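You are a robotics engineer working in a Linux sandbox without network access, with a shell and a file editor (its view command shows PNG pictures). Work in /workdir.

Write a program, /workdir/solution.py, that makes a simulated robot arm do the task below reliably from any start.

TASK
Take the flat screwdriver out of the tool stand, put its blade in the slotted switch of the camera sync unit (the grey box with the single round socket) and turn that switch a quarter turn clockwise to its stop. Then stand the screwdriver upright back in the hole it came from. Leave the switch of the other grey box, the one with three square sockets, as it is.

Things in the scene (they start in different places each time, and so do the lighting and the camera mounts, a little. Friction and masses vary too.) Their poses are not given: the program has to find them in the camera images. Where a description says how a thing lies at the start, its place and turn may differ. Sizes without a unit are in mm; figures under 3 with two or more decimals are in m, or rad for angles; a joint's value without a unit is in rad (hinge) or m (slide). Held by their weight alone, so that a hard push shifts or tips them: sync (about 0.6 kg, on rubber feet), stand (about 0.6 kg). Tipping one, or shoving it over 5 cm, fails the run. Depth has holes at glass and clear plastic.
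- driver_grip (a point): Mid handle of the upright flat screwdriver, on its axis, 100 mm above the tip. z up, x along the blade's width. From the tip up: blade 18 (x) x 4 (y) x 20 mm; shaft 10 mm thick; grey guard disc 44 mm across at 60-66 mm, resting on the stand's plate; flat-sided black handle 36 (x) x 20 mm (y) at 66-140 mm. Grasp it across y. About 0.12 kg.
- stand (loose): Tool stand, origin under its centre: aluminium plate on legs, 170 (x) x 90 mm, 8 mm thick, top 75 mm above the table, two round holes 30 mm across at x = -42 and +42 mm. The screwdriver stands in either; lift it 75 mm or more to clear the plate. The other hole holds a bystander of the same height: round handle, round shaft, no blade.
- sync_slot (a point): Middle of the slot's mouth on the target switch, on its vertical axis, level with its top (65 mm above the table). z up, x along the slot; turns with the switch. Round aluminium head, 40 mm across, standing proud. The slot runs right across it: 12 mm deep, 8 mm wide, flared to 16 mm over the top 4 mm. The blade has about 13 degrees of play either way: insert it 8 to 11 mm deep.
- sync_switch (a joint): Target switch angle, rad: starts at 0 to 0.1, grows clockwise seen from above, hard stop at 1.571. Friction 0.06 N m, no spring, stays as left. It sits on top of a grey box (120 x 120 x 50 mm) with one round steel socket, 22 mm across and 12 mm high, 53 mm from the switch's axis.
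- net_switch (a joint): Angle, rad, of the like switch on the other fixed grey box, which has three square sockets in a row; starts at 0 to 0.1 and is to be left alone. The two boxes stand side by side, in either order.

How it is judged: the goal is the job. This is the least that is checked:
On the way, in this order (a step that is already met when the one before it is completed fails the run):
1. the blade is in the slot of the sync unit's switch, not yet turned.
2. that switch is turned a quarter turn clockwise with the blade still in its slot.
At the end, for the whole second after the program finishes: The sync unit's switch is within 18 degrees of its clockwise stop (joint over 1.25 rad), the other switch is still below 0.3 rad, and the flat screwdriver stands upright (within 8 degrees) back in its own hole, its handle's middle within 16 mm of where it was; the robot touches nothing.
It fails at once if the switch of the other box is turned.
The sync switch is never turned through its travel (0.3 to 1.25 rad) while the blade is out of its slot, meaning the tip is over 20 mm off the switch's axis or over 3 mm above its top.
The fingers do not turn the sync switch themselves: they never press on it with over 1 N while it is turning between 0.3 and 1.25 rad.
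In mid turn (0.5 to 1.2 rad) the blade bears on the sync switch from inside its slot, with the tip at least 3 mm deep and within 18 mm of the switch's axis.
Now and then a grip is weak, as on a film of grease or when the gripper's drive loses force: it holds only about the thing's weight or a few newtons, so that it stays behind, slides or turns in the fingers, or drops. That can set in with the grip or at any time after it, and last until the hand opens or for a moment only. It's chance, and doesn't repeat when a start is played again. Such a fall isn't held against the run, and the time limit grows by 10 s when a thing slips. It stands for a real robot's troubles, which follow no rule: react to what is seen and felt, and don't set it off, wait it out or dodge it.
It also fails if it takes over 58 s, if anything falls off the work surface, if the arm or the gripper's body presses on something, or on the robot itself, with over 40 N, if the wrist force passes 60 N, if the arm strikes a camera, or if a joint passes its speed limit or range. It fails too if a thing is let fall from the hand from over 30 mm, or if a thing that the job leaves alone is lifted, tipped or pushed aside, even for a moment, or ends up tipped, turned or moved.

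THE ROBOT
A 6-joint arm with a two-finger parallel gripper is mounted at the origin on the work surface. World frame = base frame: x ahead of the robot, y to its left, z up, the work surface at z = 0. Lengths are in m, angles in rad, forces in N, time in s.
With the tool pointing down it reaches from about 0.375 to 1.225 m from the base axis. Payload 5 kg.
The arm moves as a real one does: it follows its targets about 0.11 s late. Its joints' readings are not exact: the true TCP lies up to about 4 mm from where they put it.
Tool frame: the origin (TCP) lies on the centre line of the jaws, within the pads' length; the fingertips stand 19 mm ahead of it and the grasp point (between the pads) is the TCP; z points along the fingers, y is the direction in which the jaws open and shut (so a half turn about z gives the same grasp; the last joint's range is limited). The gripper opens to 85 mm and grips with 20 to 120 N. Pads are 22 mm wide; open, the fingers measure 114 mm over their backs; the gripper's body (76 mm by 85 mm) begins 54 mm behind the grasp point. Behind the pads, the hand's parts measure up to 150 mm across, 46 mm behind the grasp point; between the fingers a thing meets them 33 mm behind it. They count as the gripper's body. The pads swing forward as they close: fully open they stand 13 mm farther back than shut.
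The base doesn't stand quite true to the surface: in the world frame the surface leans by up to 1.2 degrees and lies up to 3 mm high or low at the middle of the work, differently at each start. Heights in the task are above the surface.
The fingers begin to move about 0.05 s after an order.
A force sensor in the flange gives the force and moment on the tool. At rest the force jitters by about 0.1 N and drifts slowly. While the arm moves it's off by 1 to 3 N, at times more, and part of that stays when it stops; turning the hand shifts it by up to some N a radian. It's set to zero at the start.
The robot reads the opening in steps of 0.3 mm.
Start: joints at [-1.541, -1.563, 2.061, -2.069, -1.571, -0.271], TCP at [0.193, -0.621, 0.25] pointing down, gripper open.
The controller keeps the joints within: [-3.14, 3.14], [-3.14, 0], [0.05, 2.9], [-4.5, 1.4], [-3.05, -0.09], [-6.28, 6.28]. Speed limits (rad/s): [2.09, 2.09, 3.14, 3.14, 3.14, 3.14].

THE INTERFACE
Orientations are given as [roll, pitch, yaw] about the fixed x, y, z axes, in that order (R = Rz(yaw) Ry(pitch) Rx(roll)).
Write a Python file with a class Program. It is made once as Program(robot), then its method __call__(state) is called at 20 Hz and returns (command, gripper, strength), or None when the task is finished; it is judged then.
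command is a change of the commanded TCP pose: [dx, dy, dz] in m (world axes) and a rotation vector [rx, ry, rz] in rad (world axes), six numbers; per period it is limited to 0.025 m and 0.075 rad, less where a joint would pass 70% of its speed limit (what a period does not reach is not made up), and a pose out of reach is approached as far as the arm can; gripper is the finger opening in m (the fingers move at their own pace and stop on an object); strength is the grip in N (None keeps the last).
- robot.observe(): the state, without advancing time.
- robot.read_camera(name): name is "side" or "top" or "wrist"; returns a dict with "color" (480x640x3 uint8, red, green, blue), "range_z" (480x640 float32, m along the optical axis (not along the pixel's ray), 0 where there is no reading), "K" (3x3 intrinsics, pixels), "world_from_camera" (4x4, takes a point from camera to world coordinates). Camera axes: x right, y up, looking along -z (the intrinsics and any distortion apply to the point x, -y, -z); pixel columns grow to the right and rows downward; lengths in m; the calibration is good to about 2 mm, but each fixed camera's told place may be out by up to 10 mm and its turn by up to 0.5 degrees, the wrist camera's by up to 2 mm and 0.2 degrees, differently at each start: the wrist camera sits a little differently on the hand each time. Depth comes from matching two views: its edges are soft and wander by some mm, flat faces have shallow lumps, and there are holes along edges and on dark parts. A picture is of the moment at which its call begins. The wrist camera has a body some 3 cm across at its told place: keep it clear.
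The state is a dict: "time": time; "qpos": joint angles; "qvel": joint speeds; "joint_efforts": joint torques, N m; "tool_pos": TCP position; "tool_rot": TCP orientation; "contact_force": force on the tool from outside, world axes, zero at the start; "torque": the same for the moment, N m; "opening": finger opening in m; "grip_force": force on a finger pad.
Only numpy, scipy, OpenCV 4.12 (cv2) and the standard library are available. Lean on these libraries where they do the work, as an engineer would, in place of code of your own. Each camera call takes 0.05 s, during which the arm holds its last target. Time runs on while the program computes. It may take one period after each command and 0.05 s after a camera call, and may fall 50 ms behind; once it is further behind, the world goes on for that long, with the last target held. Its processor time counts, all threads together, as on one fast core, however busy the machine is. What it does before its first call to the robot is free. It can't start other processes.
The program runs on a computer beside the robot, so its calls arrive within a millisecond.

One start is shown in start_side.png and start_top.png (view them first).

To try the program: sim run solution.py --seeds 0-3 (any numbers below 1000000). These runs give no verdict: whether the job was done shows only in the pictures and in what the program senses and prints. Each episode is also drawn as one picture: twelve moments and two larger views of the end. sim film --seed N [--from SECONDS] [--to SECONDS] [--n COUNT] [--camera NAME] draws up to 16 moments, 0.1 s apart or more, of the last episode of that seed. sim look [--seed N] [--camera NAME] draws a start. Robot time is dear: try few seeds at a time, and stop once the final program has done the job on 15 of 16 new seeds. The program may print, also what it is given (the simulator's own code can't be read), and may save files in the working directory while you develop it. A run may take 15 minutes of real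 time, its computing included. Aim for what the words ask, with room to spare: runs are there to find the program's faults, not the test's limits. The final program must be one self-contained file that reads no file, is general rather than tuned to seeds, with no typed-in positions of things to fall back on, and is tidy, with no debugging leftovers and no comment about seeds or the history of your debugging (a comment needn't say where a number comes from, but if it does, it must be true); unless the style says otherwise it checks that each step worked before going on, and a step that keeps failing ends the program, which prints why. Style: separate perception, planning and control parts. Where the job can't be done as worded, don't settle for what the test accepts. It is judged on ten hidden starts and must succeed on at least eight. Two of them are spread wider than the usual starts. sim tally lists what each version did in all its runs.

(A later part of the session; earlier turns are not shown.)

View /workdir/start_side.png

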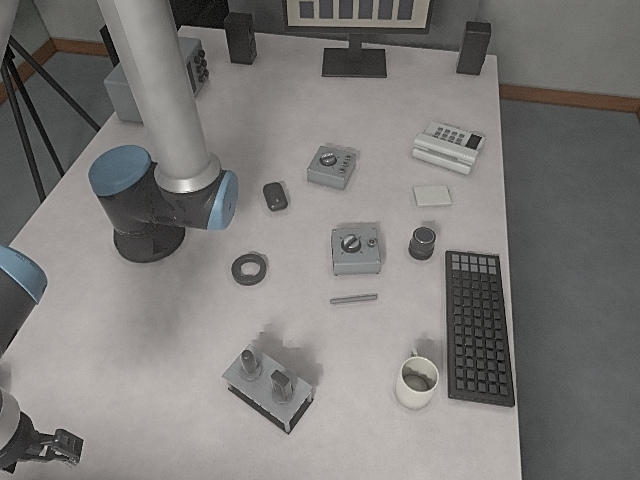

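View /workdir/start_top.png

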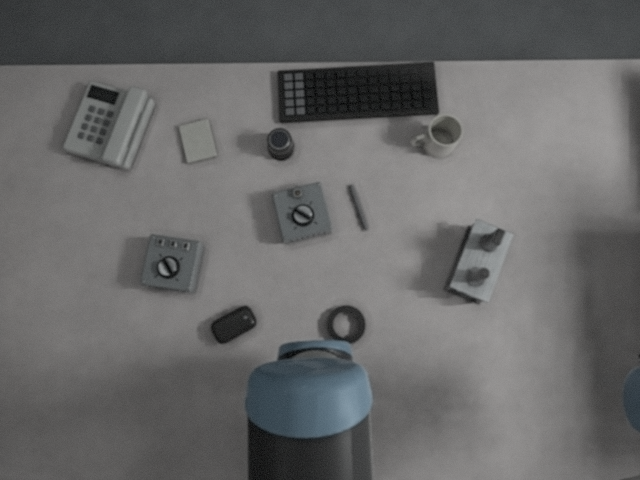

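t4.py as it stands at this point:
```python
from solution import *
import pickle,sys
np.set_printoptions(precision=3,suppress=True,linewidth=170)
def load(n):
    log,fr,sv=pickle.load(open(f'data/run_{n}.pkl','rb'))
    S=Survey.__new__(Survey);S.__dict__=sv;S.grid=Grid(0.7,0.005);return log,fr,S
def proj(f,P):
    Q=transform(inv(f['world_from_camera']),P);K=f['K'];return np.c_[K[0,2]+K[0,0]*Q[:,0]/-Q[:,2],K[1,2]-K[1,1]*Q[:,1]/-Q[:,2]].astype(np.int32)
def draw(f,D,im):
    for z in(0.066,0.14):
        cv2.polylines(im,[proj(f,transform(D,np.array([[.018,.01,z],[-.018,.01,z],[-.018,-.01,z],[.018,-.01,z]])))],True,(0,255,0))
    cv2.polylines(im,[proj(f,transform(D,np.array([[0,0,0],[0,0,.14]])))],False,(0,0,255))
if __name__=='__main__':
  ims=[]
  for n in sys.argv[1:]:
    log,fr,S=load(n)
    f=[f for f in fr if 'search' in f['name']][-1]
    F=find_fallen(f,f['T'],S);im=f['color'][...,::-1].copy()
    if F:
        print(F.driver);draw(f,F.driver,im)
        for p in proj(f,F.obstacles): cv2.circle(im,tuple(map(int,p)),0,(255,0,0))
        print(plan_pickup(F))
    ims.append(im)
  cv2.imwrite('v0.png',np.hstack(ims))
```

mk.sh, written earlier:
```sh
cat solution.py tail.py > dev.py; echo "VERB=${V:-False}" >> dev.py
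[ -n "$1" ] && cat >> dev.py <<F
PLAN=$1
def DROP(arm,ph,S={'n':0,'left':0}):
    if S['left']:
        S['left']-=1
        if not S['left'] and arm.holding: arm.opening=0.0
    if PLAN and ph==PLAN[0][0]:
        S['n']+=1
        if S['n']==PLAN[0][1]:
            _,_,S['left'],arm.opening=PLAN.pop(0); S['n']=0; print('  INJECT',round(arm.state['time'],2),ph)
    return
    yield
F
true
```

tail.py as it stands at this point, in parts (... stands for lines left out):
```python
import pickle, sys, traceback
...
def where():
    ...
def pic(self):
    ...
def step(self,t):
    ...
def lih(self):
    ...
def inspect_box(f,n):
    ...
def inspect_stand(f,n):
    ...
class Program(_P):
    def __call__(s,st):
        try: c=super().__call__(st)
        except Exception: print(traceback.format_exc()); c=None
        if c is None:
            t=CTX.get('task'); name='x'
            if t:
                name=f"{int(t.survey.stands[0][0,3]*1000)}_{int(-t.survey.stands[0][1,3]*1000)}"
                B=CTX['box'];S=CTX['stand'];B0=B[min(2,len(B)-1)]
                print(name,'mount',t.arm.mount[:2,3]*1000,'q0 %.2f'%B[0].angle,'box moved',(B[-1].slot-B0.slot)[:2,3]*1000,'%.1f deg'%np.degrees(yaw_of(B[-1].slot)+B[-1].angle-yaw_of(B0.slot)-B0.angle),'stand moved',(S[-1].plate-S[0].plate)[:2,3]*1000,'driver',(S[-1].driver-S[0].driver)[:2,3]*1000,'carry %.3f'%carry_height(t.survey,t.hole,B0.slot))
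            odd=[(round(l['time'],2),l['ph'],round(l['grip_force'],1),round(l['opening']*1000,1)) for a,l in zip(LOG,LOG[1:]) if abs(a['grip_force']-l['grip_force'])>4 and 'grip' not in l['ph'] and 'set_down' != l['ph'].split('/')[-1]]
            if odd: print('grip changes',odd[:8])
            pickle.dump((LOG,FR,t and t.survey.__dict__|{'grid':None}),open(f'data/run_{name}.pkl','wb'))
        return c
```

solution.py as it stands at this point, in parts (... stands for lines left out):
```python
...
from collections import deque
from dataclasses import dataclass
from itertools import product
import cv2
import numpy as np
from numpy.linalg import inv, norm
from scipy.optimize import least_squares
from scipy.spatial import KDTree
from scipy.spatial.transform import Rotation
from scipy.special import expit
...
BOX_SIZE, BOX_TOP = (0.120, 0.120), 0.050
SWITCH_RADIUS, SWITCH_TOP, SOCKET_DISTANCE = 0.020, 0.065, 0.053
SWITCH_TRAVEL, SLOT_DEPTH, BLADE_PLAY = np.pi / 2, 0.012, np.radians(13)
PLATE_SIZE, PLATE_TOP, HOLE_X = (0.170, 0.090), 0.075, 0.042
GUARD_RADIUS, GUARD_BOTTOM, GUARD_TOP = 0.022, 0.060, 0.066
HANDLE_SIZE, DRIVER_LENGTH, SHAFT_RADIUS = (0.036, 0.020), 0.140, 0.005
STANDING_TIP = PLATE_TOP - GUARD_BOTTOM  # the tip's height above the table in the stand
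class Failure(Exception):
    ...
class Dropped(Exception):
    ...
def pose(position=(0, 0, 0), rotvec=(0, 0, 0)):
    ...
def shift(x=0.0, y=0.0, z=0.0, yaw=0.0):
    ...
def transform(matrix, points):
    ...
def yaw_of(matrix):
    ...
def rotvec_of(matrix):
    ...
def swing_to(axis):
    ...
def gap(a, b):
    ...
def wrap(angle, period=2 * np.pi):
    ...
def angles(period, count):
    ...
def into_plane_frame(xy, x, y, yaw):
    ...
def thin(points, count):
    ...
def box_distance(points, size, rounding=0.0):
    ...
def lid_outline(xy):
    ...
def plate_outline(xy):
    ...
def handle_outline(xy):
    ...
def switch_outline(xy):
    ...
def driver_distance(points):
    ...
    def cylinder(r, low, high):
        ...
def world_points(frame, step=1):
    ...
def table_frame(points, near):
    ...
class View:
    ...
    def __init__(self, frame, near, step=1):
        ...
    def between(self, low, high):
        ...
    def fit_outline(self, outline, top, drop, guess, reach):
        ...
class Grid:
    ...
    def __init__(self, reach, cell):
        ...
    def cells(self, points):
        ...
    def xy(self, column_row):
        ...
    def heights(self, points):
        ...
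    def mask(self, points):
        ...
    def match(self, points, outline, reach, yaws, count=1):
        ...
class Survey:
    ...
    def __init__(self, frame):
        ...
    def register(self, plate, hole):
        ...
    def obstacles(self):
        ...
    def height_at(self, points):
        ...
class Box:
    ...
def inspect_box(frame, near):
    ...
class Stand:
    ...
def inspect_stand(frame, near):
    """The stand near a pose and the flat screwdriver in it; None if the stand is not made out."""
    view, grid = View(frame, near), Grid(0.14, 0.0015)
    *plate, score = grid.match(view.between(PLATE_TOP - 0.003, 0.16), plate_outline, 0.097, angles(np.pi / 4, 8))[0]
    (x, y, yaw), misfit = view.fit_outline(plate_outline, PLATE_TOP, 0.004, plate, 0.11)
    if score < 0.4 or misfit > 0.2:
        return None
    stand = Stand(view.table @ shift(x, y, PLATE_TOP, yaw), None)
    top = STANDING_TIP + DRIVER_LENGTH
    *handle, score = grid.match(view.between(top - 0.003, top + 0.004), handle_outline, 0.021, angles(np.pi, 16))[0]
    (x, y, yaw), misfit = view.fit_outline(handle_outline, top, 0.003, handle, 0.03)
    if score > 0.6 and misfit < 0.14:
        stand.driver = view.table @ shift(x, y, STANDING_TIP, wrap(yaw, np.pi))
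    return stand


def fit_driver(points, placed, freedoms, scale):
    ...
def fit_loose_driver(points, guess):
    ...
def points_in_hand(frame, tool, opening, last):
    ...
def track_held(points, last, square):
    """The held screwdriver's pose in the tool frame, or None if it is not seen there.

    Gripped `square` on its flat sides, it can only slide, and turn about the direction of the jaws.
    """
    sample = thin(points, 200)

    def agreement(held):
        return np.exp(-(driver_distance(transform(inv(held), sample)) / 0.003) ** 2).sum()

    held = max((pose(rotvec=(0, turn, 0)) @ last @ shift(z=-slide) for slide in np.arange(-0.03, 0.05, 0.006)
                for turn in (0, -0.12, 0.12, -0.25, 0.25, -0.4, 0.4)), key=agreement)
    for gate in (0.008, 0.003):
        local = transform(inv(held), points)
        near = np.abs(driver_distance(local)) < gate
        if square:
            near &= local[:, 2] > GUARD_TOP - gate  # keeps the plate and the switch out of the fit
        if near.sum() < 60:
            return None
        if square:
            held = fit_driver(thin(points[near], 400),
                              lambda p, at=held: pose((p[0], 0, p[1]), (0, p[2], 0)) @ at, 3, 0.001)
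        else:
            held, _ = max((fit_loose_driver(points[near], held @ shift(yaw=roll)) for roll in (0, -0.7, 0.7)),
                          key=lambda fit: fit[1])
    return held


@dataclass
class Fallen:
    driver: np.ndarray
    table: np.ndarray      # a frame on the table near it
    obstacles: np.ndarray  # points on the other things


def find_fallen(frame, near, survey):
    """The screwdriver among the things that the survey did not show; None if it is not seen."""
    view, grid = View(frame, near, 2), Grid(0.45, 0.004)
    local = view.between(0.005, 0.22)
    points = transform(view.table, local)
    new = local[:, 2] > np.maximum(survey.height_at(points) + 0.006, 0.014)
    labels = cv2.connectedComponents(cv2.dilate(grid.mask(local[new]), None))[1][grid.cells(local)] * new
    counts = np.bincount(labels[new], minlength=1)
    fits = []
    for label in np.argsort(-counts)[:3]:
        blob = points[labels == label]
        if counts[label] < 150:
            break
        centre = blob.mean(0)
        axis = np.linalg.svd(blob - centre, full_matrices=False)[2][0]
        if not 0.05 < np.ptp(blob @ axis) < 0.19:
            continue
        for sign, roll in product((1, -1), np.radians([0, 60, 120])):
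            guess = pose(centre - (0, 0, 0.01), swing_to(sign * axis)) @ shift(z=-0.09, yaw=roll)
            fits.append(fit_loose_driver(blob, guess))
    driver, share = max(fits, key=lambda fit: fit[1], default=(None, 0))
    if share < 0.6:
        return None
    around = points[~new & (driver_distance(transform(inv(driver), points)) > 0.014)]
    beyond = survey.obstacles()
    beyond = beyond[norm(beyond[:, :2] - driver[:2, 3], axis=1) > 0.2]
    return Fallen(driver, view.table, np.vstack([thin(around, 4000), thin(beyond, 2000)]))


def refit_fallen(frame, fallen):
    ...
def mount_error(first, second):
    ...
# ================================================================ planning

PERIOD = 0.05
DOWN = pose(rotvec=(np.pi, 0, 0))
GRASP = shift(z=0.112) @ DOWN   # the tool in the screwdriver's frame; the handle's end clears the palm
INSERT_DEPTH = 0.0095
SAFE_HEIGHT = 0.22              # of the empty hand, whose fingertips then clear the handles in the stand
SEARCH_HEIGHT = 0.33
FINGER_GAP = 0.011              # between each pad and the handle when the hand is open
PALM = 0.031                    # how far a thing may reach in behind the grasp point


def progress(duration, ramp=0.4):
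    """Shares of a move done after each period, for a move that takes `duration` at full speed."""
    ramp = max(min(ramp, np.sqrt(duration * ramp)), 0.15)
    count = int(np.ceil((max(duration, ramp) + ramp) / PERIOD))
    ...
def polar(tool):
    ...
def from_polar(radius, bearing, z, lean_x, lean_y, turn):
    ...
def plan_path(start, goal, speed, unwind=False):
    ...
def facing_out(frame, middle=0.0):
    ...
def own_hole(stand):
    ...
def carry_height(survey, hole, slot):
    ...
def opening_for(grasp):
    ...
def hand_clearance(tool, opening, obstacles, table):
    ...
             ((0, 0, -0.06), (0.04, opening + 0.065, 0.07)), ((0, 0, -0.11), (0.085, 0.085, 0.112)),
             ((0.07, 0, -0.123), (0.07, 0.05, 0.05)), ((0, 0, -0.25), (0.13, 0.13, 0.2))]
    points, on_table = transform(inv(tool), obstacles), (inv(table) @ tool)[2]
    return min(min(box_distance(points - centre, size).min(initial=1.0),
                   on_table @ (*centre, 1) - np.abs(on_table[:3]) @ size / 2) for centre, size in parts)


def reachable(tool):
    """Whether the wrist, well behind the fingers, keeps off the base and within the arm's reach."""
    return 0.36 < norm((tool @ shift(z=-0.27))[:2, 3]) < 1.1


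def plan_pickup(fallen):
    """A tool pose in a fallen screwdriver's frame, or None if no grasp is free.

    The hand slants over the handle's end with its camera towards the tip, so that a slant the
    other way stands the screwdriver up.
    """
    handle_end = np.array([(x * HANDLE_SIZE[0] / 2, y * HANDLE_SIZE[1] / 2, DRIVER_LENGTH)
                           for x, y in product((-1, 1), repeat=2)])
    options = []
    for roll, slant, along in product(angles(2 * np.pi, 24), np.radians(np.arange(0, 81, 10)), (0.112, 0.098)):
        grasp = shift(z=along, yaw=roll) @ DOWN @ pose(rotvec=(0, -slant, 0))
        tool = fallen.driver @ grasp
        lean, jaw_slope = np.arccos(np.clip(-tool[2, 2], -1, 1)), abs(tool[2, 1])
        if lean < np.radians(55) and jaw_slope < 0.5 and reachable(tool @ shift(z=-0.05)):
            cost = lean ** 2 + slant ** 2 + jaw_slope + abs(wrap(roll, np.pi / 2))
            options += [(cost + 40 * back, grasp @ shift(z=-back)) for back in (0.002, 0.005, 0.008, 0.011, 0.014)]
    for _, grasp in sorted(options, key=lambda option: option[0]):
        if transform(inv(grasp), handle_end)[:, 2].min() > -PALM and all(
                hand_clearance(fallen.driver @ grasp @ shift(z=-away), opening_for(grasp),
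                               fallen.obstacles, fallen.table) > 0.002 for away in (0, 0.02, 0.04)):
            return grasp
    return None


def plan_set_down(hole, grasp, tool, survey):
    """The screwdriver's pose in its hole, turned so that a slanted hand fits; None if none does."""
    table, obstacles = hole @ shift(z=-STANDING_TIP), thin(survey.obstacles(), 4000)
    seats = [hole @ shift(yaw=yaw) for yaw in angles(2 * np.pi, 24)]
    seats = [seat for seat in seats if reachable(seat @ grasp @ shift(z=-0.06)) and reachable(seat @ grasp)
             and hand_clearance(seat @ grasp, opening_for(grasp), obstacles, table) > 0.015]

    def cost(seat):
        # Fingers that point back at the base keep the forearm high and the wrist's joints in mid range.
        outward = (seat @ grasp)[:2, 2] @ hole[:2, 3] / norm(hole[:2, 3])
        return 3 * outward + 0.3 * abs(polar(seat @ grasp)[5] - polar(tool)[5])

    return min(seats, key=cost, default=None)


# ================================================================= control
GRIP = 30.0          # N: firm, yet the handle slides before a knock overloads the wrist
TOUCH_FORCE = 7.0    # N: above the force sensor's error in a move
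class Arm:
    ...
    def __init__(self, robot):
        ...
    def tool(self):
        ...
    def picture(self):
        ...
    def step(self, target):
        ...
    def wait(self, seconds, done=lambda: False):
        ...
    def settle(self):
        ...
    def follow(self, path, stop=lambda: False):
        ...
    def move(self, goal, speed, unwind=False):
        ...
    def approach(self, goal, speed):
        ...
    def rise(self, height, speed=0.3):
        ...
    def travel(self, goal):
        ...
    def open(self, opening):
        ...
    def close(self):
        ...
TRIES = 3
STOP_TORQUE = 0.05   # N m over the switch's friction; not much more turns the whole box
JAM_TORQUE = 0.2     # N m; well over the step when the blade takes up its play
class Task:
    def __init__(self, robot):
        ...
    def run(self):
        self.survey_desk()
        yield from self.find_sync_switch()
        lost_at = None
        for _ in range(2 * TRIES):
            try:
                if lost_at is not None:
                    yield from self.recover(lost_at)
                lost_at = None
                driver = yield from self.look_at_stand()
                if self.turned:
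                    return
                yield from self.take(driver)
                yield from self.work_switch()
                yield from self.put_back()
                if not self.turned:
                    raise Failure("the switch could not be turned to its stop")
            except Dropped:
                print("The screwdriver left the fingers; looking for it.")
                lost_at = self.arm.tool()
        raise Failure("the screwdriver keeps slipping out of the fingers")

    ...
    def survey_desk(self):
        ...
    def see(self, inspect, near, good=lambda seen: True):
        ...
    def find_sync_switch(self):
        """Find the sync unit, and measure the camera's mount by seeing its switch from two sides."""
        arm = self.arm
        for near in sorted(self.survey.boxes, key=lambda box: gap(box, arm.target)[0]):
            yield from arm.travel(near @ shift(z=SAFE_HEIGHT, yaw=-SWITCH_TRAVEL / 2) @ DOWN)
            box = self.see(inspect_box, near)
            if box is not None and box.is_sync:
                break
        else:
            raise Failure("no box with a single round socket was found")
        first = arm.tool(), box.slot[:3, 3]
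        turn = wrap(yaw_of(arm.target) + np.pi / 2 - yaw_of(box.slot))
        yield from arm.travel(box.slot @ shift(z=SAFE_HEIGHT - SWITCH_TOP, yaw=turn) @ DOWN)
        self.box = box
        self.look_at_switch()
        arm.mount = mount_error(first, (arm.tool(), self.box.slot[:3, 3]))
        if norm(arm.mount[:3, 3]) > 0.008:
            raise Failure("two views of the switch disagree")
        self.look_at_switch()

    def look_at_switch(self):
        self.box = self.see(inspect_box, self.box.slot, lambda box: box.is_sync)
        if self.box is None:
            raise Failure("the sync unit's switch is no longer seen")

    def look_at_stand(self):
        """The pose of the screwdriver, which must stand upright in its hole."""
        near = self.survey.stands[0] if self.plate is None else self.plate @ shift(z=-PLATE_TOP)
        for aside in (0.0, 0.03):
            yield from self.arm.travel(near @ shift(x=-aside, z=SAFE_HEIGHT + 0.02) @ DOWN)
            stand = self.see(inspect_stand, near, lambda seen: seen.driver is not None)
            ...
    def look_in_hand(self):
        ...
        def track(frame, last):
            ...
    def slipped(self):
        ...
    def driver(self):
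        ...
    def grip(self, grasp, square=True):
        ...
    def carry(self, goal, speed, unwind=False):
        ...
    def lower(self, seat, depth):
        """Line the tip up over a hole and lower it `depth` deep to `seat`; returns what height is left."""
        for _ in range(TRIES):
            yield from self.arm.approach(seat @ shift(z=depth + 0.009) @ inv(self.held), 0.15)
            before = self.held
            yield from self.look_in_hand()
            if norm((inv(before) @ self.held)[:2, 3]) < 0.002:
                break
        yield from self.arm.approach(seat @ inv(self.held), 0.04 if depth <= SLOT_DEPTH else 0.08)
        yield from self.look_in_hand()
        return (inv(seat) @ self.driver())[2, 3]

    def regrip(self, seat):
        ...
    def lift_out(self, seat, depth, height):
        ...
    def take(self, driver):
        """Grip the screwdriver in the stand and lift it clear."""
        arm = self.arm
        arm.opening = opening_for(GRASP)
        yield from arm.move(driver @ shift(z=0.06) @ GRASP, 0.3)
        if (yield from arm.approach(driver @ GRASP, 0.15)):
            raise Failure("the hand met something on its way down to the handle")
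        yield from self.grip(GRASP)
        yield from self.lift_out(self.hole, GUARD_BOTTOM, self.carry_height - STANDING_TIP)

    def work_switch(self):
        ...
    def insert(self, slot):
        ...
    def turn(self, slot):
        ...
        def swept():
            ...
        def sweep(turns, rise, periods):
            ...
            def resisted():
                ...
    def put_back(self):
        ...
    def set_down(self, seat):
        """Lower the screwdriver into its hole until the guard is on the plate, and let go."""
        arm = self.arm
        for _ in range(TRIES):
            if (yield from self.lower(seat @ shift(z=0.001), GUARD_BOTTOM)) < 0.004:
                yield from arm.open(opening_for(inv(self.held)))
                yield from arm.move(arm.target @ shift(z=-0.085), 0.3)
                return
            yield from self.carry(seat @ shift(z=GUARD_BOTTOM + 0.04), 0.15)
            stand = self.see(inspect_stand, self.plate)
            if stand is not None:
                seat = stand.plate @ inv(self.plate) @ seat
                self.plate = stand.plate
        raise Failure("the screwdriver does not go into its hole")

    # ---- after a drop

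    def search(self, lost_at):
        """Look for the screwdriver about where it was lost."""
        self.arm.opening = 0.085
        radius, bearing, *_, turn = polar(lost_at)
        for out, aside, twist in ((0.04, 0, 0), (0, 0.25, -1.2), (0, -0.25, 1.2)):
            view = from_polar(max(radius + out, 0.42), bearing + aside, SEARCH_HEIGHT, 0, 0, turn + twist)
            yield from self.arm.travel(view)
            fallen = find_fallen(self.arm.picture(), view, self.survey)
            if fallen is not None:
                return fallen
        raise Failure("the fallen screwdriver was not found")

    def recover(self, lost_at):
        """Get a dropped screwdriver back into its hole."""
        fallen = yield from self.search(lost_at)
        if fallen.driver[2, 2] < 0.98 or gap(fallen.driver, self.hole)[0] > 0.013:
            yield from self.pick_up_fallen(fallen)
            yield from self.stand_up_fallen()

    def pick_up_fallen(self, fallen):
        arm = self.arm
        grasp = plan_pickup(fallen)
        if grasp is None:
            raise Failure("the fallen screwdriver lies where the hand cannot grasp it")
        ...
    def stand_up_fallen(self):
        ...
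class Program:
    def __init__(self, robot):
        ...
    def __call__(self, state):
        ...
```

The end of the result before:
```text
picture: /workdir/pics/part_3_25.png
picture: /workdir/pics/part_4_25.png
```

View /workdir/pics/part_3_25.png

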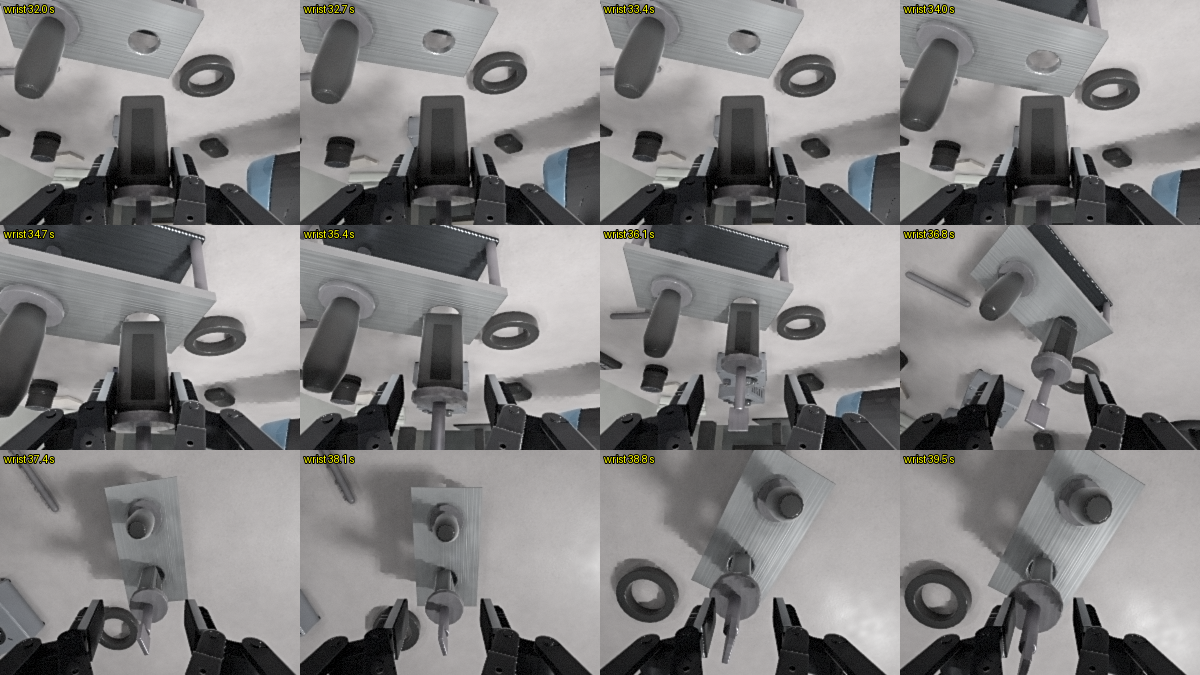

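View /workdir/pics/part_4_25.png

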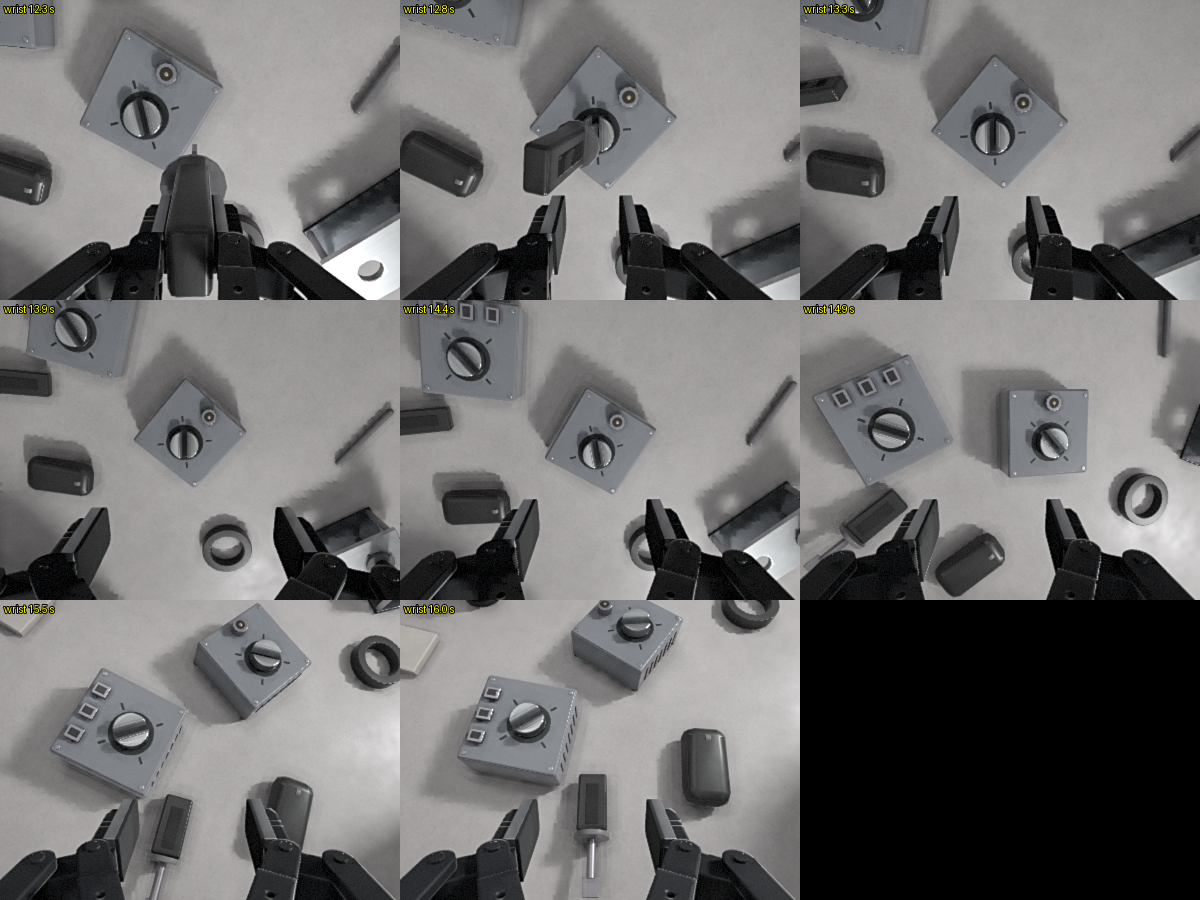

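```bash
cd /workdir; python3 - <<'E'
s=open('solution.py').read()
def rep(a,b,new):
    global s
    i=s.index(a);j=s.index(b,i);s=s[:i]+new+s[j:]
def sub(a,b):
    global s
    assert a in s,a
    s=s.replace(a,b)
sub('''    if score > 0.6 and misfit < 0.14:
''','''    above = norm(view.between(top + 0.008, top + 0.06)[:, :2] - (x, y), axis=1) < 0.015
    if score > 0.6 and misfit < 0.14 and above.sum() < 50:
''')
sub('''    obstacles: np.ndarray  # points on the other things
''','''    obstacles: np.ndarray  # points on the other things
    certain: bool          # a handle alone fits either way round, so the guard or shaft must be seen
''')
sub("fits.append(fit_loose_driver(blob, guess))","fits.append((*fit_loose_driver(blob, guess), blob))")
sub('''    driver, share = max(fits, key=lambda fit: fit[1], default=(None, 0))
    if share < 0.6:
        return None
''','''    driver, share, blob = max(fits, key=lambda fit: fit[1], default=(None, 0, None))
    if share < 0.6:
        return None
    blob = transform(inv(driver), blob)
    off_handle = (blob[:, 2] < GUARD_BOTTOM - 0.003) | (handle_outline(blob[:, :2]) > 0.004)
    certain = np.mean(off_handle & (np.abs(driver_distance(blob)) < 0.0015)) > 0.03
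    print("EV", share, np.mean(off_handle & (np.abs(driver_distance(blob)) < 0.0015)))
''')
sub("thin(beyond, 2000)]))","thin(beyond, 2000)]), bool(certain))")
rep("def reachable(","def plan_pickup",'''def reachable(tool):
    """Whether the arm can take a slanted pose with its wrist high, off the base and in mid range."""
    x, y, z = (tool @ shift(z=-WRIST_TO_TCP))[:3, 3]
    if not 0.36 < np.hypot(x, y) < 1.1:
        return False
    heading = np.arctan2(y, x) - np.arcsin(WRIST_ASIDE / np.hypot(x, y))
    link = np.cross(tool[:3, 2], (-np.sin(heading), np.cos(heading), 0))  # from the forearm's end to the wrist
    return norm(link) > 0.42 and z - WRIST_LINK * link[2] / norm(link) > 0.19


''')
sub("PALM = 0.031 ","WRIST_TO_TCP, WRIST_LINK, WRIST_ASIDE = 0.27, 0.12, 0.174  # the arm's last three offsets\nPALM = 0.031 ")
rep("    def search(","    def recover(",'''    def search(self, lost_at):
        """Look for the screwdriver where it was lost, then to both sides, and over any part of it seen."""
        self.arm.opening = 0.085
        radius, bearing, *_, turn = polar(lost_at)
        places = [(radius + 0.03, bearing + aside / radius) for aside in (0, 0.2, -0.2)]
        for attempt in range(TRIES + 1):
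            if not places:
                break
            radius, bearing = places.pop(0)
            view = from_polar(max(radius, 0.4), bearing, SEARCH_HEIGHT, 0, 0, turn - 0.5 * attempt)
            yield from self.arm.travel(view)
            fallen = find_fallen(self.arm.picture(), view, self.survey)
            if fallen is not None:
                if fallen.certain:
                    return fallen
                places.insert(0, polar(fallen.driver @ shift(z=0.1))[:2])
        raise Failure("the fallen screwdriver was not found")

''')
sub("SEARCH_HEIGHT = 0.33","SEARCH_HEIGHT = 0.36")
sub('''        arm = self.arm
        for _ in range(TRIES):
            if (yield from self.lower(seat @ shift(z=0.001), GUARD_BOTTOM)) < 0.004:''','''        arm = self.arm
        margin = 0.0015 if self.square else 0.005  # the joints' errors differ when the hand is slanted
        for _ in range(TRIES):
            if (yield from self.lower(seat @ shift(z=margin), GUARD_BOTTOM)) < 0.004:''')
sub("until the guard is on the plate, and let go","until the guard is just over the plate, and let go")
sub("arm.approach(driver @ GRASP, 0.15)","arm.approach(driver @ GRASP, 0.12)")
open('solution.py','w').write(s)
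E
cat > t6.py <<'E'
from t4 import *
import glob,time,solution
for fn in sorted(glob.glob('data/run_fall*')):
    log,fr,S=load(fn[9:-4]);f=[f for f in fr if 'search' in f['name']][-1]
    F=find_fallen(f,f['T'],S);t=time.time();g=plan_pickup(F);t=time.time()-t
    print(fn,F.certain,F.driver[:3,2],None if g is None else (round(np.degrees(np.arccos(-g[2,2]))),g[:3,3]),round(t,2))
    # flipped-fit check: hide everything but the handle
    f2=dict(f,range_z=f['range_z'].copy());v,u=np.nonzero(f['range_z']>0);L=transform(inv(F.driver),world_points(f))
    k=(L[:,2]<0.075)&(L[:,2]>-0.02)&(norm(L[:,:2],axis=1)<0.04);f2['range_z'][v[k],u[k]]=0
    F2=find_fallen(f2,f['T'],S);print('   handle only:',F2 and F2.certain)
E
python3 t6.py; sed 's/np.arange(0, 81, 10)), (0.112, 0.098)/np.arange(0, 91, 10)), (0.112, 0.098,0.088)/' solution.py > /tmp/solution.py; cp t4.py t6.py /tmp; python3 /tmp/t6.py | grep run_
```

```text
EV 0.831275720164609 0.17422680412371133
data/run_fall1.pkl True [ 0.141 -0.683 -0.717] None 0.01
EV 0.9444444444444444 0.0
   handle only: False
EV 0.9409448818897638 0.18454258675078863
data/run_fall2.pkl True [-0.212  0.977  0.004] (50, array([-0.005, -0.009,  0.121])) 0.11
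EV 0.9695817490494296 0.0
   handle only: False
EV 0.8489795918367347 0.16241062308478038
data/run_fall445_309.pkl True [-0.298 -0.943 -0.146] None 0.4
EV 0.9466666666666667 0.0
   handle only: False
EV 0.9342560553633218 0.16277056277056276
data/run_fall460_284.pkl True [ 0.966 -0.217 -0.142] (50, array([0.   , 0.008, 0.105])) 0.05
EV 0.9603174603174603 0.0
   handle only: False
EV 0.9721115537848606 0.16586921850079744
data/run_fall475_134.pkl True [-0.31  -0.938 -0.153] (70, array([ 0.   , -0.013,  0.103])) 0.12
EV 0.9492753623188406 0.0
   handle only: False
EV 0.9576271186440678 0.08898305084745763
data/run_fall600_224.pkl True [-0.746 -0.461 -0.48 ] (80, array([0.   , 0.014, 0.1  ])) 0.04
EV 0.9574468085106383 0.0
   handle only: False
data/run_fall1.pkl True [ 0.141 -0.683 -0.717] (90, array([0.002, 0.   , 0.098])) 0.02
data/run_fall2.pkl True [-0.212  0.977  0.004] (50, array([-0.005, -0.009,  0.121])) 0.12
data/run_fall445_309.pkl True [-0.298 -0.943 -0.146] (90, array([0.   , 0.005, 0.088])) 0.29
data/run_fall460_284.pkl True [ 0.966 -0.217 -0.142] (60, array([0.   , 0.007, 0.092])) 0.05
data/run_fall475_134.pkl True [-0.31  -0.938 -0.153] (70, array([ 0.   , -0.013,  0.103])) 0.16
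data/run_fall600_224.pkl True [-0.746 -0.461 -0.48 ] (80, array([0.   , 0.002, 0.088])) 0.03
```

```bash
cd /workdir; python3 - <<'E'
s=open('solution.py').read()
def rep(a,b,new):
    global s
    i=s.index(a);j=s.index(b,i);s=s[:i]+new+s[j:]
def sub(a,b):
    global s
    assert a in s,a
    s=s.replace(a,b)
rep('    print("EV"','    around = ','')
sub("    for roll, slant, along in product(angles(2 * np.pi, 24), np.radians(np.arange(0, 81, 10)), (0.112, 0.098)):","    slants, heights = np.radians(np.arange(0, 91, 10)), (0.112, 0.098, 0.088)\n    for roll, slant, along in product(angles(2 * np.pi, 24), slants, heights):")
sub("+ abs(wrap(roll, np.pi / 2))\n","+ abs(wrap(roll, np.pi / 2)) - 15 * along\n")
rep("def plan_set_down","    seats = [seat for","""def plan_set_down(hole, grasp, tool, survey):
    \"\"\"The screwdriver's pose in its hole, turned so that a slanted hand fits; None if none does.

    To keep the camera off the table the screwdriver may go in leaning; its guard rights it.
    \"\"\"
    lean = max(np.arccos(np.clip(-grasp[2, 2], -1, 1)) - np.radians(75), 0)
    leaning = (pose((0, 0, GUARD_BOTTOM), lean * np.cross(grasp[:3, 2], (0, 0, -1)))
               @ shift(z=GUARD_RADIUS * np.tan(lean) - GUARD_BOTTOM))
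    table, obstacles = hole @ shift(z=-STANDING_TIP), thin(survey.obstacles(), 4000)
    seats = [hole @ shift(yaw=yaw) @ leaning for yaw in angles(2 * np.pi, 24)]
""")
sub("obstacles, table) > 0.015]","obstacles, table) > 0.012]")
open('solution.py','w').write(s)
E
cat > t6.py <<'E'
from t4 import *
import glob,time,solution
for fn in sorted(glob.glob('data/run_fall*')):
    log,fr,S=load(fn[9:-4]);f=[f for f in fr if 'search' in f['name']][-1]
    F=find_fallen(f,f['T'],S);t=time.time();g=plan_pickup(F);t=time.time()-t
    print(fn,None if g is None else (round(np.degrees(np.arccos(-g[2,2]))),g[:3,3]),round(t,2))
    f=[f for f in fr if 'look_at_stand' in f['name']][0];hole=own_hole(inspect_stand(f,S.stands[0]))
    t=time.time();seat=plan_set_down(hole,g,F.driver@g,S)
    if seat is not None: print('   hole',hole[:2,3],'tool z',(seat@g)[:3,2],'driver z',seat[:3,2],'guard',transform(inv(hole),(seat@shift(z=0.06))[:3,3]),round(time.time()-t,2))
E
python3 t6.py
i=25; for p in "('work_switch/carry',30,5,0.03)" "('put_back/carry',4,5,0.03)"; do sh mk.sh "[$p]"; sim run dev.py --seeds $i | grep -v -e drawn -e 'grip changes' -e '^1 run' -e printed; i=$((i+1)); done;  sh mk.sh "[('work_switch/carry',22,5,0.03)]"; sim run dev.py --seeds 9
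```

```text
data/run_fall1.pkl (90, array([0.002, 0.   , 0.098])) 0.03
   hole [ 0.622 -0.323] tool z [-0.88   0.408 -0.245] driver z [-0.219  0.111  0.969] guard [-0.001 -0.     0.066] 0.02
data/run_fall2.pkl (50, array([-0.005, -0.009,  0.121])) 0.11
   hole [ 0.474 -0.266] tool z [ 0.005  0.769 -0.64 ] driver z [ 0.011 -0.004  1.   ] guard [ 0.   -0.    0.06] 0.03
data/run_fall445_309.pkl (90, array([0.   , 0.005, 0.088])) 0.38
   hole [ 0.496 -0.292] tool z [-0.797  0.549 -0.252] driver z [-0.206  0.146  0.968] guard [-0.001  0.001  0.066] 0.02
data/run_fall460_284.pkl (50, array([0.   , 0.011, 0.121])) 0.06
   hole [ 0.413 -0.296] tool z [-0.399  0.661 -0.636] driver z [-0.012 -0.018  1.   ] guard [ 0.   -0.    0.06] 0.04
data/run_fall475_134.pkl (70, array([ 0.   , -0.013,  0.103])) 0.21
   hole [ 0.451 -0.168] tool z [-0.779  0.531 -0.335] driver z [-0.008 -0.024  1.   ] guard [-0.    0.    0.06] 0.03
data/run_fall600_224.pkl (80, array([0.   , 0.002, 0.088])) 0.05
   hole [ 0.633 -0.2  ] tool z [-0.964  0.083 -0.255] driver z [-0.081  0.02   0.996] guard [-0.     0.     0.062] 0.03
seed 25: stopped at 54.25 s: the program stopped with an error, or used up its computing time (54.25 s, 1.4 s of it while the program computed)
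  peaks (forces smoothed over 0.04 s; joint_speed as a share of its limit): {'wrist_N': 2.57, 'joint_speed': 0.43}
    Traceback (most recent call last):
      File "/workdir/dev.py", line 1024, in __call__
        pickle.dump((LOG,FR,t and t.survey.__dict__|{'grid':None}),open(f'data/run_{name}.pkl','wb'))
        ~~~~~~~~~~~^^^^^^^^^^^^^^^^^^^^^^^^^^^^^^^^^^^^^^^^^^^^^^^^^^^^^^^^^^^^^^^^^^^^^^^^^^^^^^^^^^
    OSError: [Errno 27] File too large
      INJECT 12.57 work_switch/carry
    The screwdriver left the fingers; looking for it.
      19.1 recover/pick_up_fallen/grip/lih [ 82.5   0.6 103.5] -68.4 grip 34.3 35.4
      35.7 take/grip/lih [-0.9 -0.  -0.6] 0.1 grip 33.0 19.6
    The switch is seen at 1.54 rad.
    Done: the switch is at its stop and the screwdriver stands in its hole.
    425_229 mount [1.5 1.7] q0 0.07 box moved [-0.3  0.2] -0.0 deg stand moved [ 0. -0.] driver [-0.3  1.6] carry 0.127
seed 26: stopped at 41.61 s: the program stopped with an error, or used up its computing time (41.61 s, 1.26 s of it while the program computed)
  peaks (forces smoothed over 0.04 s; joint_speed as a share of its limit): {'wrist_N': 24.82, 'joint_speed': 0.5}
    Traceback (most recent call last):
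      File "/workdir/dev.py", line 1024, in __call__
        pickle.dump((LOG,FR,t and t.survey.__dict__|{'grid':None}),open(f'data/run_{name}.pkl','wb'))
        ~~~~~~~~~~~^^^^^^^^^^^^^^^^^^^^^^^^^^^^^^^^^^^^^^^^^^^^^^^^^^^^^^^^^^^^^^^^^^^^^^^^^^^^^^^^^^
    OSError: [Errno 27] File too large
    The switch is seen at 1.57 rad.
      INJECT 20.85 put_back/carry
    The screwdriver left the fingers; looking for it.
      27.5 recover/pick_up_fallen/grip/lih [106.8  -0.3 101.1] -62.1 grip 29.9 37.8
      34.9 recover/stand_up_fallen/set_down/lower/lih [105.2  -0.1 104.9] -63.8 grip 29.9 37.5
      35.9 recover/stand_up_fallen/set_down/carry/lih [105.4  -0.4 102.9] -63.6 grip 29.0 37.5
      stand None
      stand None
      stand None
      36.8 recover/stand_up_fallen/set_down/lower/lih [105.4   0.1 103.3] -63.8 grip 29.0 37.5
      37.7 recover/stand_up_fallen/set_down/lower/lih [103.7   0.6 107.7] -65.5 grip 29.3 37.3
      38.7 recover/stand_up_fallen/set_down/carry/lih [104.   -0.5 106. ] -65.6 grip 29.2 37.3
      stand None
      stand None
      stand None
      39.6 recover/stand_up_fallen/set_down/lower/lih [103.9  -0.5 106.5] -65.4 grip 29.2 37.3
      40.5 recover/stand_up_fallen/set_down/lower/lih [101.7   0.9 112.4] -68.7 grip 29.3 36.7
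      41.4 recover/stand_up_fallen/set_down/carry/lih [101.9   0.2 110.6] -67.9 grip 29.3 36.7
      stand None
      stand None
      stand None
    Stopped: the screwdriver does not go into its hole.
    445_309 mount [2.4 0.8] q0 0.09 box moved [-0.   0.1] 0.2 deg stand moved [0. 0.] driver [0. 0.] carry 0.124
seed 9: ran (16.82 s, 1.38 s of it while the program computed)
  peaks (forces smoothed over 0.04 s; joint_speed as a share of its limit): {'wrist_N': 3.03, 'joint_speed': 0.43}
  printed:
      INJECT 13.37 work_switch/carry
    The screwdriver left the fingers; looking for it.
    Stopped: the fallen screwdriver lies where the hand cannot grasp it.
    600_304 mount [ 1.  -0.6] q0 0.08 box moved [0. 0.] 0.0 deg stand moved [0. 0.] driver [0. 0.] carry 0.126
    grip changes [(13.47, 'work_switch/carry', 0.0, 25.6)]
seed 9 drawn, picture: /workdir/pics/film_47_9.png
1 run
```

```bash
cd /workdir; sed -i "s/pickle.dump((LOG,FR,/pickle.dump((LOG,[f for f in FR if any(k in f['name'] for k in('search','look_at_stand','recover'))][:14],/" tail.py; python3 t4.py 600_304; sim film --seed 26 --from 32 --to 35.3 --n 8 --camera wrist;  sim film --seed 26 --from 32 --to 35.3 --n 8
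```

View /workdir/pics/part_5_26.png

View /workdir/pics/part_6_26.png

View /workdir/v0.png

```text
[[-0.496  0.153  0.855  0.537]
 [ 0.868  0.061  0.493  0.059]
 [ 0.024  0.986 -0.163  0.029]
 [ 0.     0.     0.     1.   ]]
None
picture: /workdir/pics/part_5_26.png
picture: /workdir/pics/part_6_26.png
```

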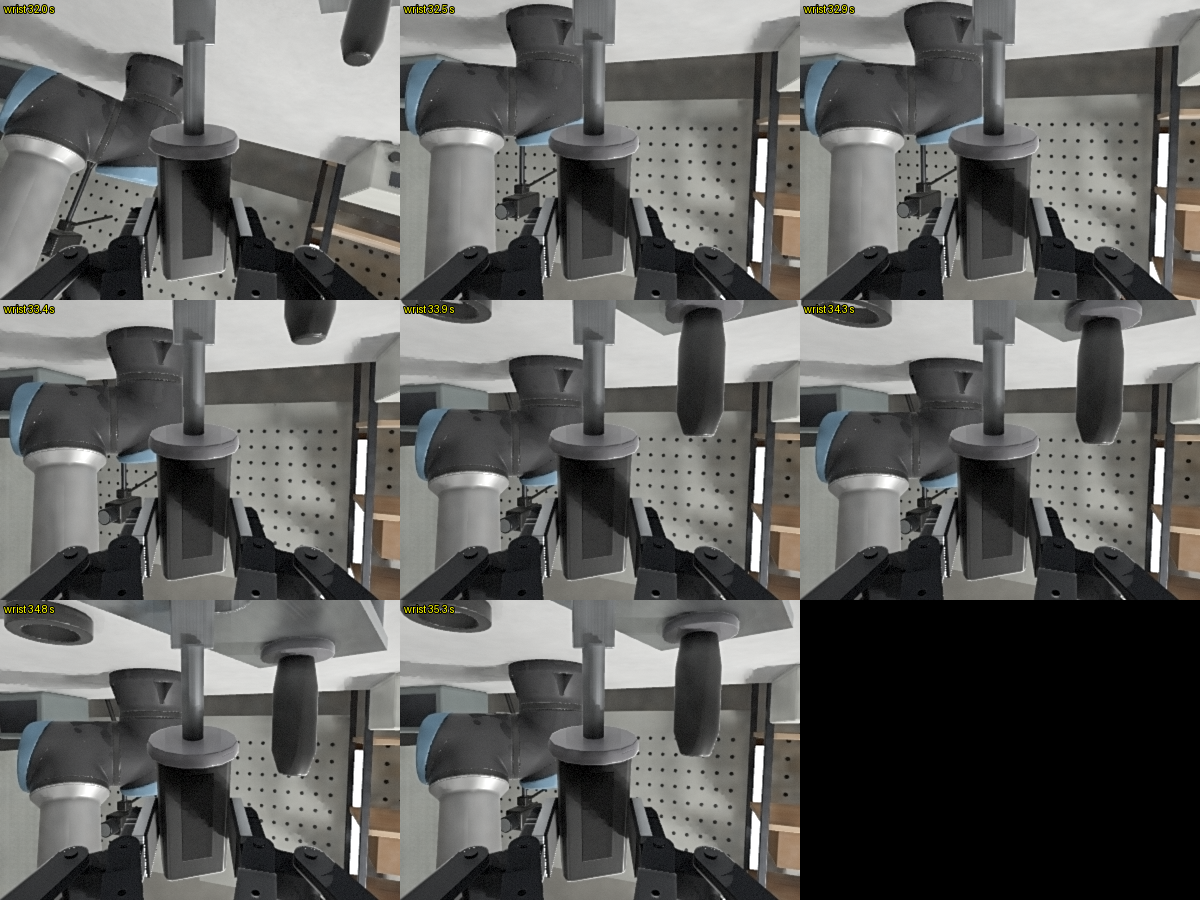

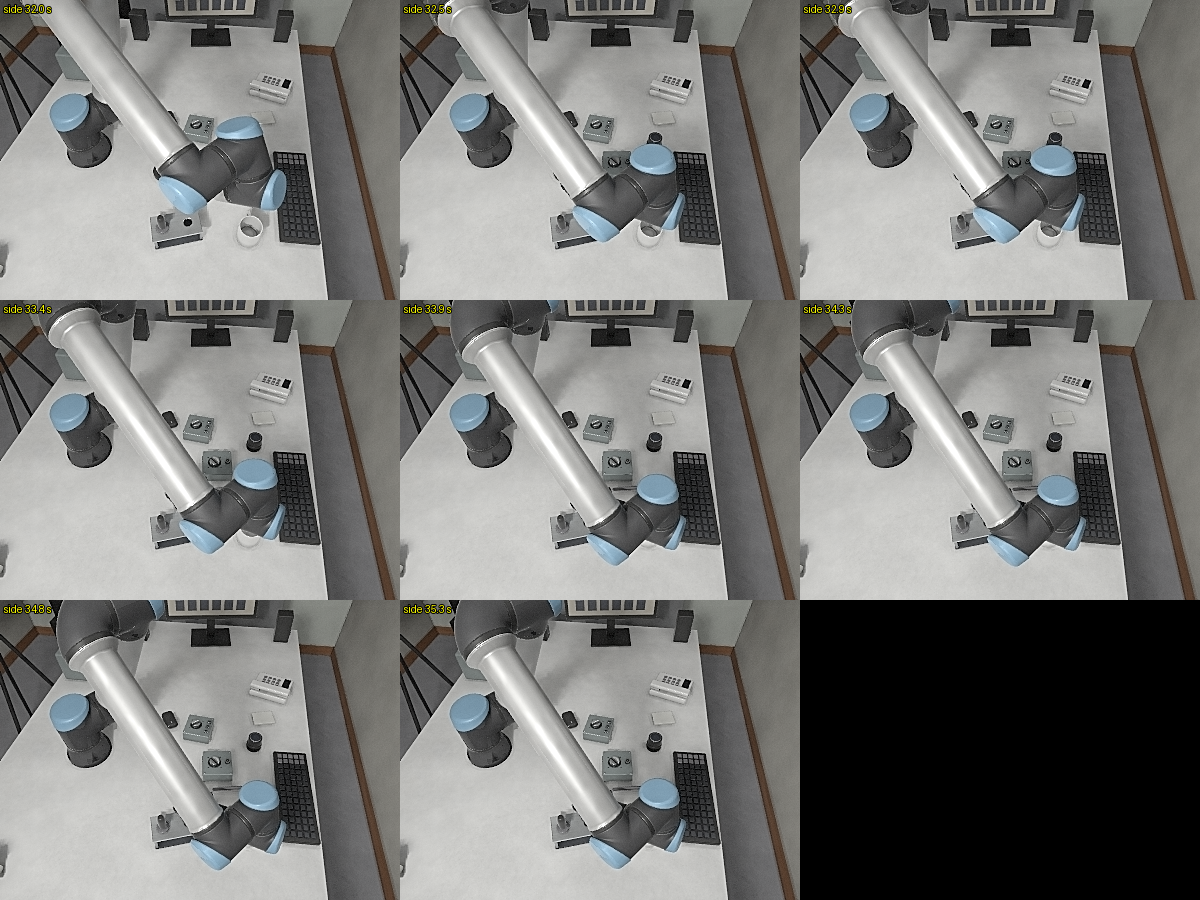

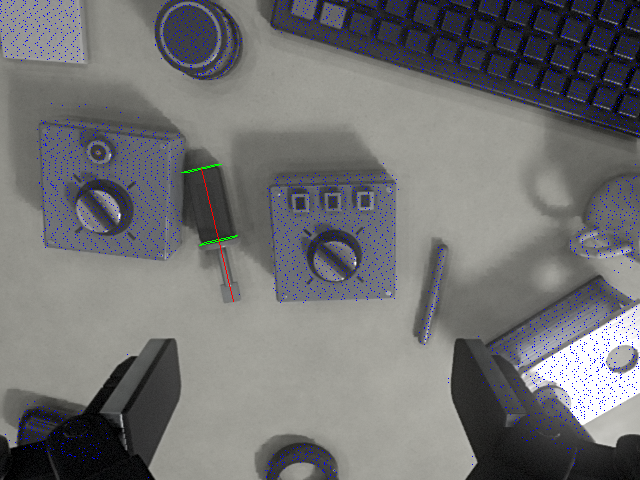

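```bash
cd /workdir; python3 - <<'E'
s=open('solution.py').read()
def rep(a,b,new):
    global s
    i=s.index(a);j=s.index(b,i);s=s[:i]+new+s[j:]
def sub(a,b):
    global s
    assert a in s,a
    s=s.replace(a,b)
rep("        for _ in range(TRIES):\n            if (yield from self.lower(seat @ shift(z=margin)",'        raise Failure("the screwdriver does not go','''        for x, y in ((0, 0), (0.006, 0), (-0.006, 0), (0, 0.007), (0, -0.007)):  # feel for the hole after a miss
            if (yield from self.lower(seat @ shift(x, y, margin), GUARD_BOTTOM)) < 0.004:
                yield from arm.open(opening_for(inv(self.held)))
                yield from arm.move(arm.target @ shift(z=-0.085), 0.3)
                return
            yield from self.carry(self.driver() @ shift(z=0.008), 0.1)
''')
sub('''        yield from self.arm.approach(seat @ inv(self.held), 0.04 if depth <= SLOT_DEPTH else 0.08)
''','''        entered = seat @ shift(z=max(depth - 0.014, 0))
        blocked = yield from self.arm.approach(entered @ inv(self.held), 0.03)
        if not blocked and depth > 0.014:
            yield from self.arm.approach(seat @ inv(self.held), 0.1)
''')
sub("seat @ shift(z=depth + 0.009)","seat @ shift(z=depth + 0.007)")
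open('solution.py','w').write(s)
E
sh mk.sh "[('put_back/carry',4,5,0.03)]"; sim run dev.py --seeds 26 | grep -v -e drawn -e 'grip changes'
V=True sh mk.sh; cat >> dev.py <<'E'
_low=Task.lower; N=[0]
def low(self,seat,depth):
    N[0]+=1
    if N[0] in(1,3): print('  MISS'); seat=seat@shift(y=0.014 if N[0]==1 else 0.02)
    return (yield from _low(self,seat,depth))
Task.lower=low
E
sim run dev.py --seeds 30
```

```text
seed 26: ran (29.27 s, 1.27 s of it while the program computed)
  peaks (forces smoothed over 0.04 s; joint_speed as a share of its limit): {'wrist_N': 3.01, 'joint_speed': 0.55}
  printed:
    The switch is seen at 1.57 rad.
      INJECT 20.98 put_back/carry
    The screwdriver left the fingers; looking for it.
      27.1 recover/pick_up_fallen/grip/lih [ 82.5   0.3 106. ] -68.4 grip 34.7 35.4
    Stopped: the slanted hand has no room at the stand.
    445_309 mount [2.3 0.8] q0 0.08 box moved [-0.1  0.3] 0.3 deg stand moved [0. 0.] driver [0. 0.] carry 0.124
1 run
seed 30: ran (36.56 s, 0.86 s of it while the program computed)
  peaks (forces smoothed over 0.04 s; joint_speed as a share of its limit): {'wrist_N': 23.13, 'joint_speed': 0.43}
  printed:
      box (array([398.1, 164.6,  60. ]), np.float64(0.013), np.float64(0.846), True)
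      box (array([397.6, 162. ,  59.9]), np.float64(0.029), np.float64(0.847), True)
      box (array([399.2, 163.2,  59.9]), np.float64(0.04), np.float64(0.848), True)
      stand (array([ 567.3, -233. ,   76.2]), array([ 528.5, -241.2,   15.7]))
      9.7 take/grip/lih [-1.  -0.  -0.3] 0.0 grip 32.8 19.6
      10.4 take/lift_out/carry/lih [-1.1 -0.  -0.3] 0.1 grip 32.5 19.6
      11.6 take/lift_out/carry/lih [-0.9 -0.  -0.3] 0.0 grip 32.5 19.6
      13.9 work_switch/carry/lih [-1.3 -0.  -0.2] 0.2 grip 32.5 19.6
      box (array([399.1, 163. ,  60. ]), np.float64(0.041), np.float64(0.845), True)
      MISS
      15.0 work_switch/insert/low/lower/lih [-1.1 -0.  -0.3] 0.1 grip 32.5 19.6
      15.9 work_switch/insert/low/lower/lih [-0.9 -0.  -0.2] -0.0 grip 33.4 19.6
      16.9 work_switch/carry/lih [-1.2 -0.  -0.3] 0.1 grip 32.5 19.6
      box (array([399., 163.,  60.]), np.float64(0.054), np.float64(0.842), True)
      18.1 work_switch/insert/low/lower/lih [-1.  -0.  -0.3] 0.1 grip 32.5 19.6
      19.2 work_switch/insert/low/lower/lih [-1.4 -0.  -0.3] 0.2 grip 32.5 19.6
      24.4 work_switch/lift_out/carry/lih [-0.9 -0.  -0.2] 0.0 grip 32.5 19.6
      25.5 work_switch/lift_out/carry/lih [-0.6 -0.  -0.3] -0.1 grip 32.5 19.6
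      box (array([398.7, 162.8,  60. ]), np.float64(1.572), np.float64(0.842), True)
    The switch is seen at 1.57 rad.
      28.0 put_back/carry/lih [-1.3 -0.  -0.3] 0.2 grip 32.5 19.6
      MISS
      28.9 put_back/set_down/low/lower/lih [-1.4 -0.  -0.3] 0.3 grip 32.5 19.6
      29.8 put_back/set_down/low/lower/lih [-1.1 -0.  -0.3] 0.1 grip 32.8 19.6
      30.4 put_back/set_down/carry/lih [-1.3 -0.  -0.2] 0.2 grip 32.5 19.6
      31.1 put_back/set_down/low/lower/lih [-1.  -0.  -0.3] 0.0 grip 32.5 19.6
      33.3 put_back/set_down/low/lower/lih [-1.2 -0.  -0.2] 0.2 grip 32.5 19.6
      stand (array([ 567.2, -232.6,   76.2]), array([ 533. , -238.9,   15.8]))
    Done: the switch is at its stop and the screwdriver stands in its hole.
    564_239 mount [1.8 0.6] q0 0.01 box moved [-0.5 -0.4] -0.3 deg stand moved [-0.1  0.4] driver [4.6 2.3] carry 0.127
seed 30 drawn, picture: /workdir/pics/film_49_30.png
1 run
```

```bash
cd /workdir; cat > t7.py <<'E'
from t4 import *
log,fr,S=load('445_309')
print([f['name'] for f in fr])
f=[f for f in fr if 'search' in f['name']][-1];F=find_fallen(f,f['T'],S);g=plan_pickup(F);print(g)
f=[f for f in fr if 'look_at_stand' in f['name']][0];hole=own_hole(inspect_stand(f,S.stands[0]))
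f=fr[-1];held=inv(g)
held=track_held(points_in_hand(f,f['T'],f['st']['opening'],held),held,False);grasp=inv(held);print(grasp)
lean = max(np.arccos(np.clip(-grasp[2, 2], -1, 1)) - np.radians(75), 0)
leaning = (pose((0, 0, GUARD_BOTTOM), lean * np.cross(grasp[:3, 2], (0, 0, -1)))@ shift(z=GUARD_RADIUS * np.tan(lean) - GUARD_BOTTOM))
table, ob = hole @ shift(z=-STANDING_TIP), thin(S.obstacles(), 4000)
print(len(S.raised))
for yaw in angles(2*np.pi,24):
    T=hole@shift(yaw=yaw)@leaning@grasp
    print(T[:3,2],T[2,3].round(3),reachable(T),reachable(T@shift(z=-0.06)),round(hand_clearance(T,opening_for(grasp),ob,table),4))
E
python3 t7.py
```

```text
['look_at_stand', 'recover/search', 'recover/pick_up_fallen', 'recover/pick_up_fallen/grip/lih/look_in_hand', 'recover/stand_up_fallen/carry/lih/look_in_hand']
[[ 0.     1.    -0.     0.   ]
 [ 0.    -0.    -1.     0.005]
 [-1.     0.    -0.     0.088]
 [ 0.     0.     0.     1.   ]]
[[ 0.008  1.     0.005 -0.   ]
 [ 0.002  0.005 -1.     0.005]
 [-1.     0.008 -0.002  0.083]
 [ 0.     0.     0.     1.   ]]
26968
[-0.426  0.868 -0.255] 0.105 True True 0.0069
[-0.636  0.729 -0.254] 0.105 True True 0.0107
[-0.803  0.54  -0.252] 0.105 True True 0.0098
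[-0.915  0.314 -0.252] 0.105 True True -0.0006
[-0.966  0.067 -0.251] 0.105 True True -0.0019
[-0.95  -0.184 -0.252] 0.105 True True -0.0007
[-0.87  -0.424 -0.252] 0.105 True True -0.0027
[-0.731 -0.634 -0.254] 0.105 True True 0.0084
[-0.542 -0.801 -0.255] 0.105 False False 0.0081
[-0.316 -0.913 -0.257] 0.105 False False 0.0055
[-0.069 -0.963 -0.259] 0.105 False False 0.0064
[ 0.183 -0.948 -0.261] 0.105 False False 0.0094
[ 0.422 -0.868 -0.263] 0.105 False False 0.0099
[ 0.632 -0.729 -0.264] 0.105 False False -0.0199
[ 0.799 -0.54  -0.265] 0.105 False False -0.0048
[ 0.911 -0.314 -0.266] 0.105 False False -0.0132
[ 0.962 -0.067 -0.266] 0.105 False False -0.0194
[ 0.946  0.185 -0.266] 0.105 False False -0.035
[ 0.866  0.424 -0.265] 0.105 False True -0.04
[ 0.727  0.634 -0.264] 0.105 True True -0.0311
[ 0.538  0.801 -0.262] 0.105 True True -0.0199
[ 0.312  0.914 -0.261] 0.105 True True -0.0134
[ 0.065  0.964 -0.259] 0.105 True True -0.0021
[-0.187  0.948 -0.257] 0.105 True True 0.0049
```

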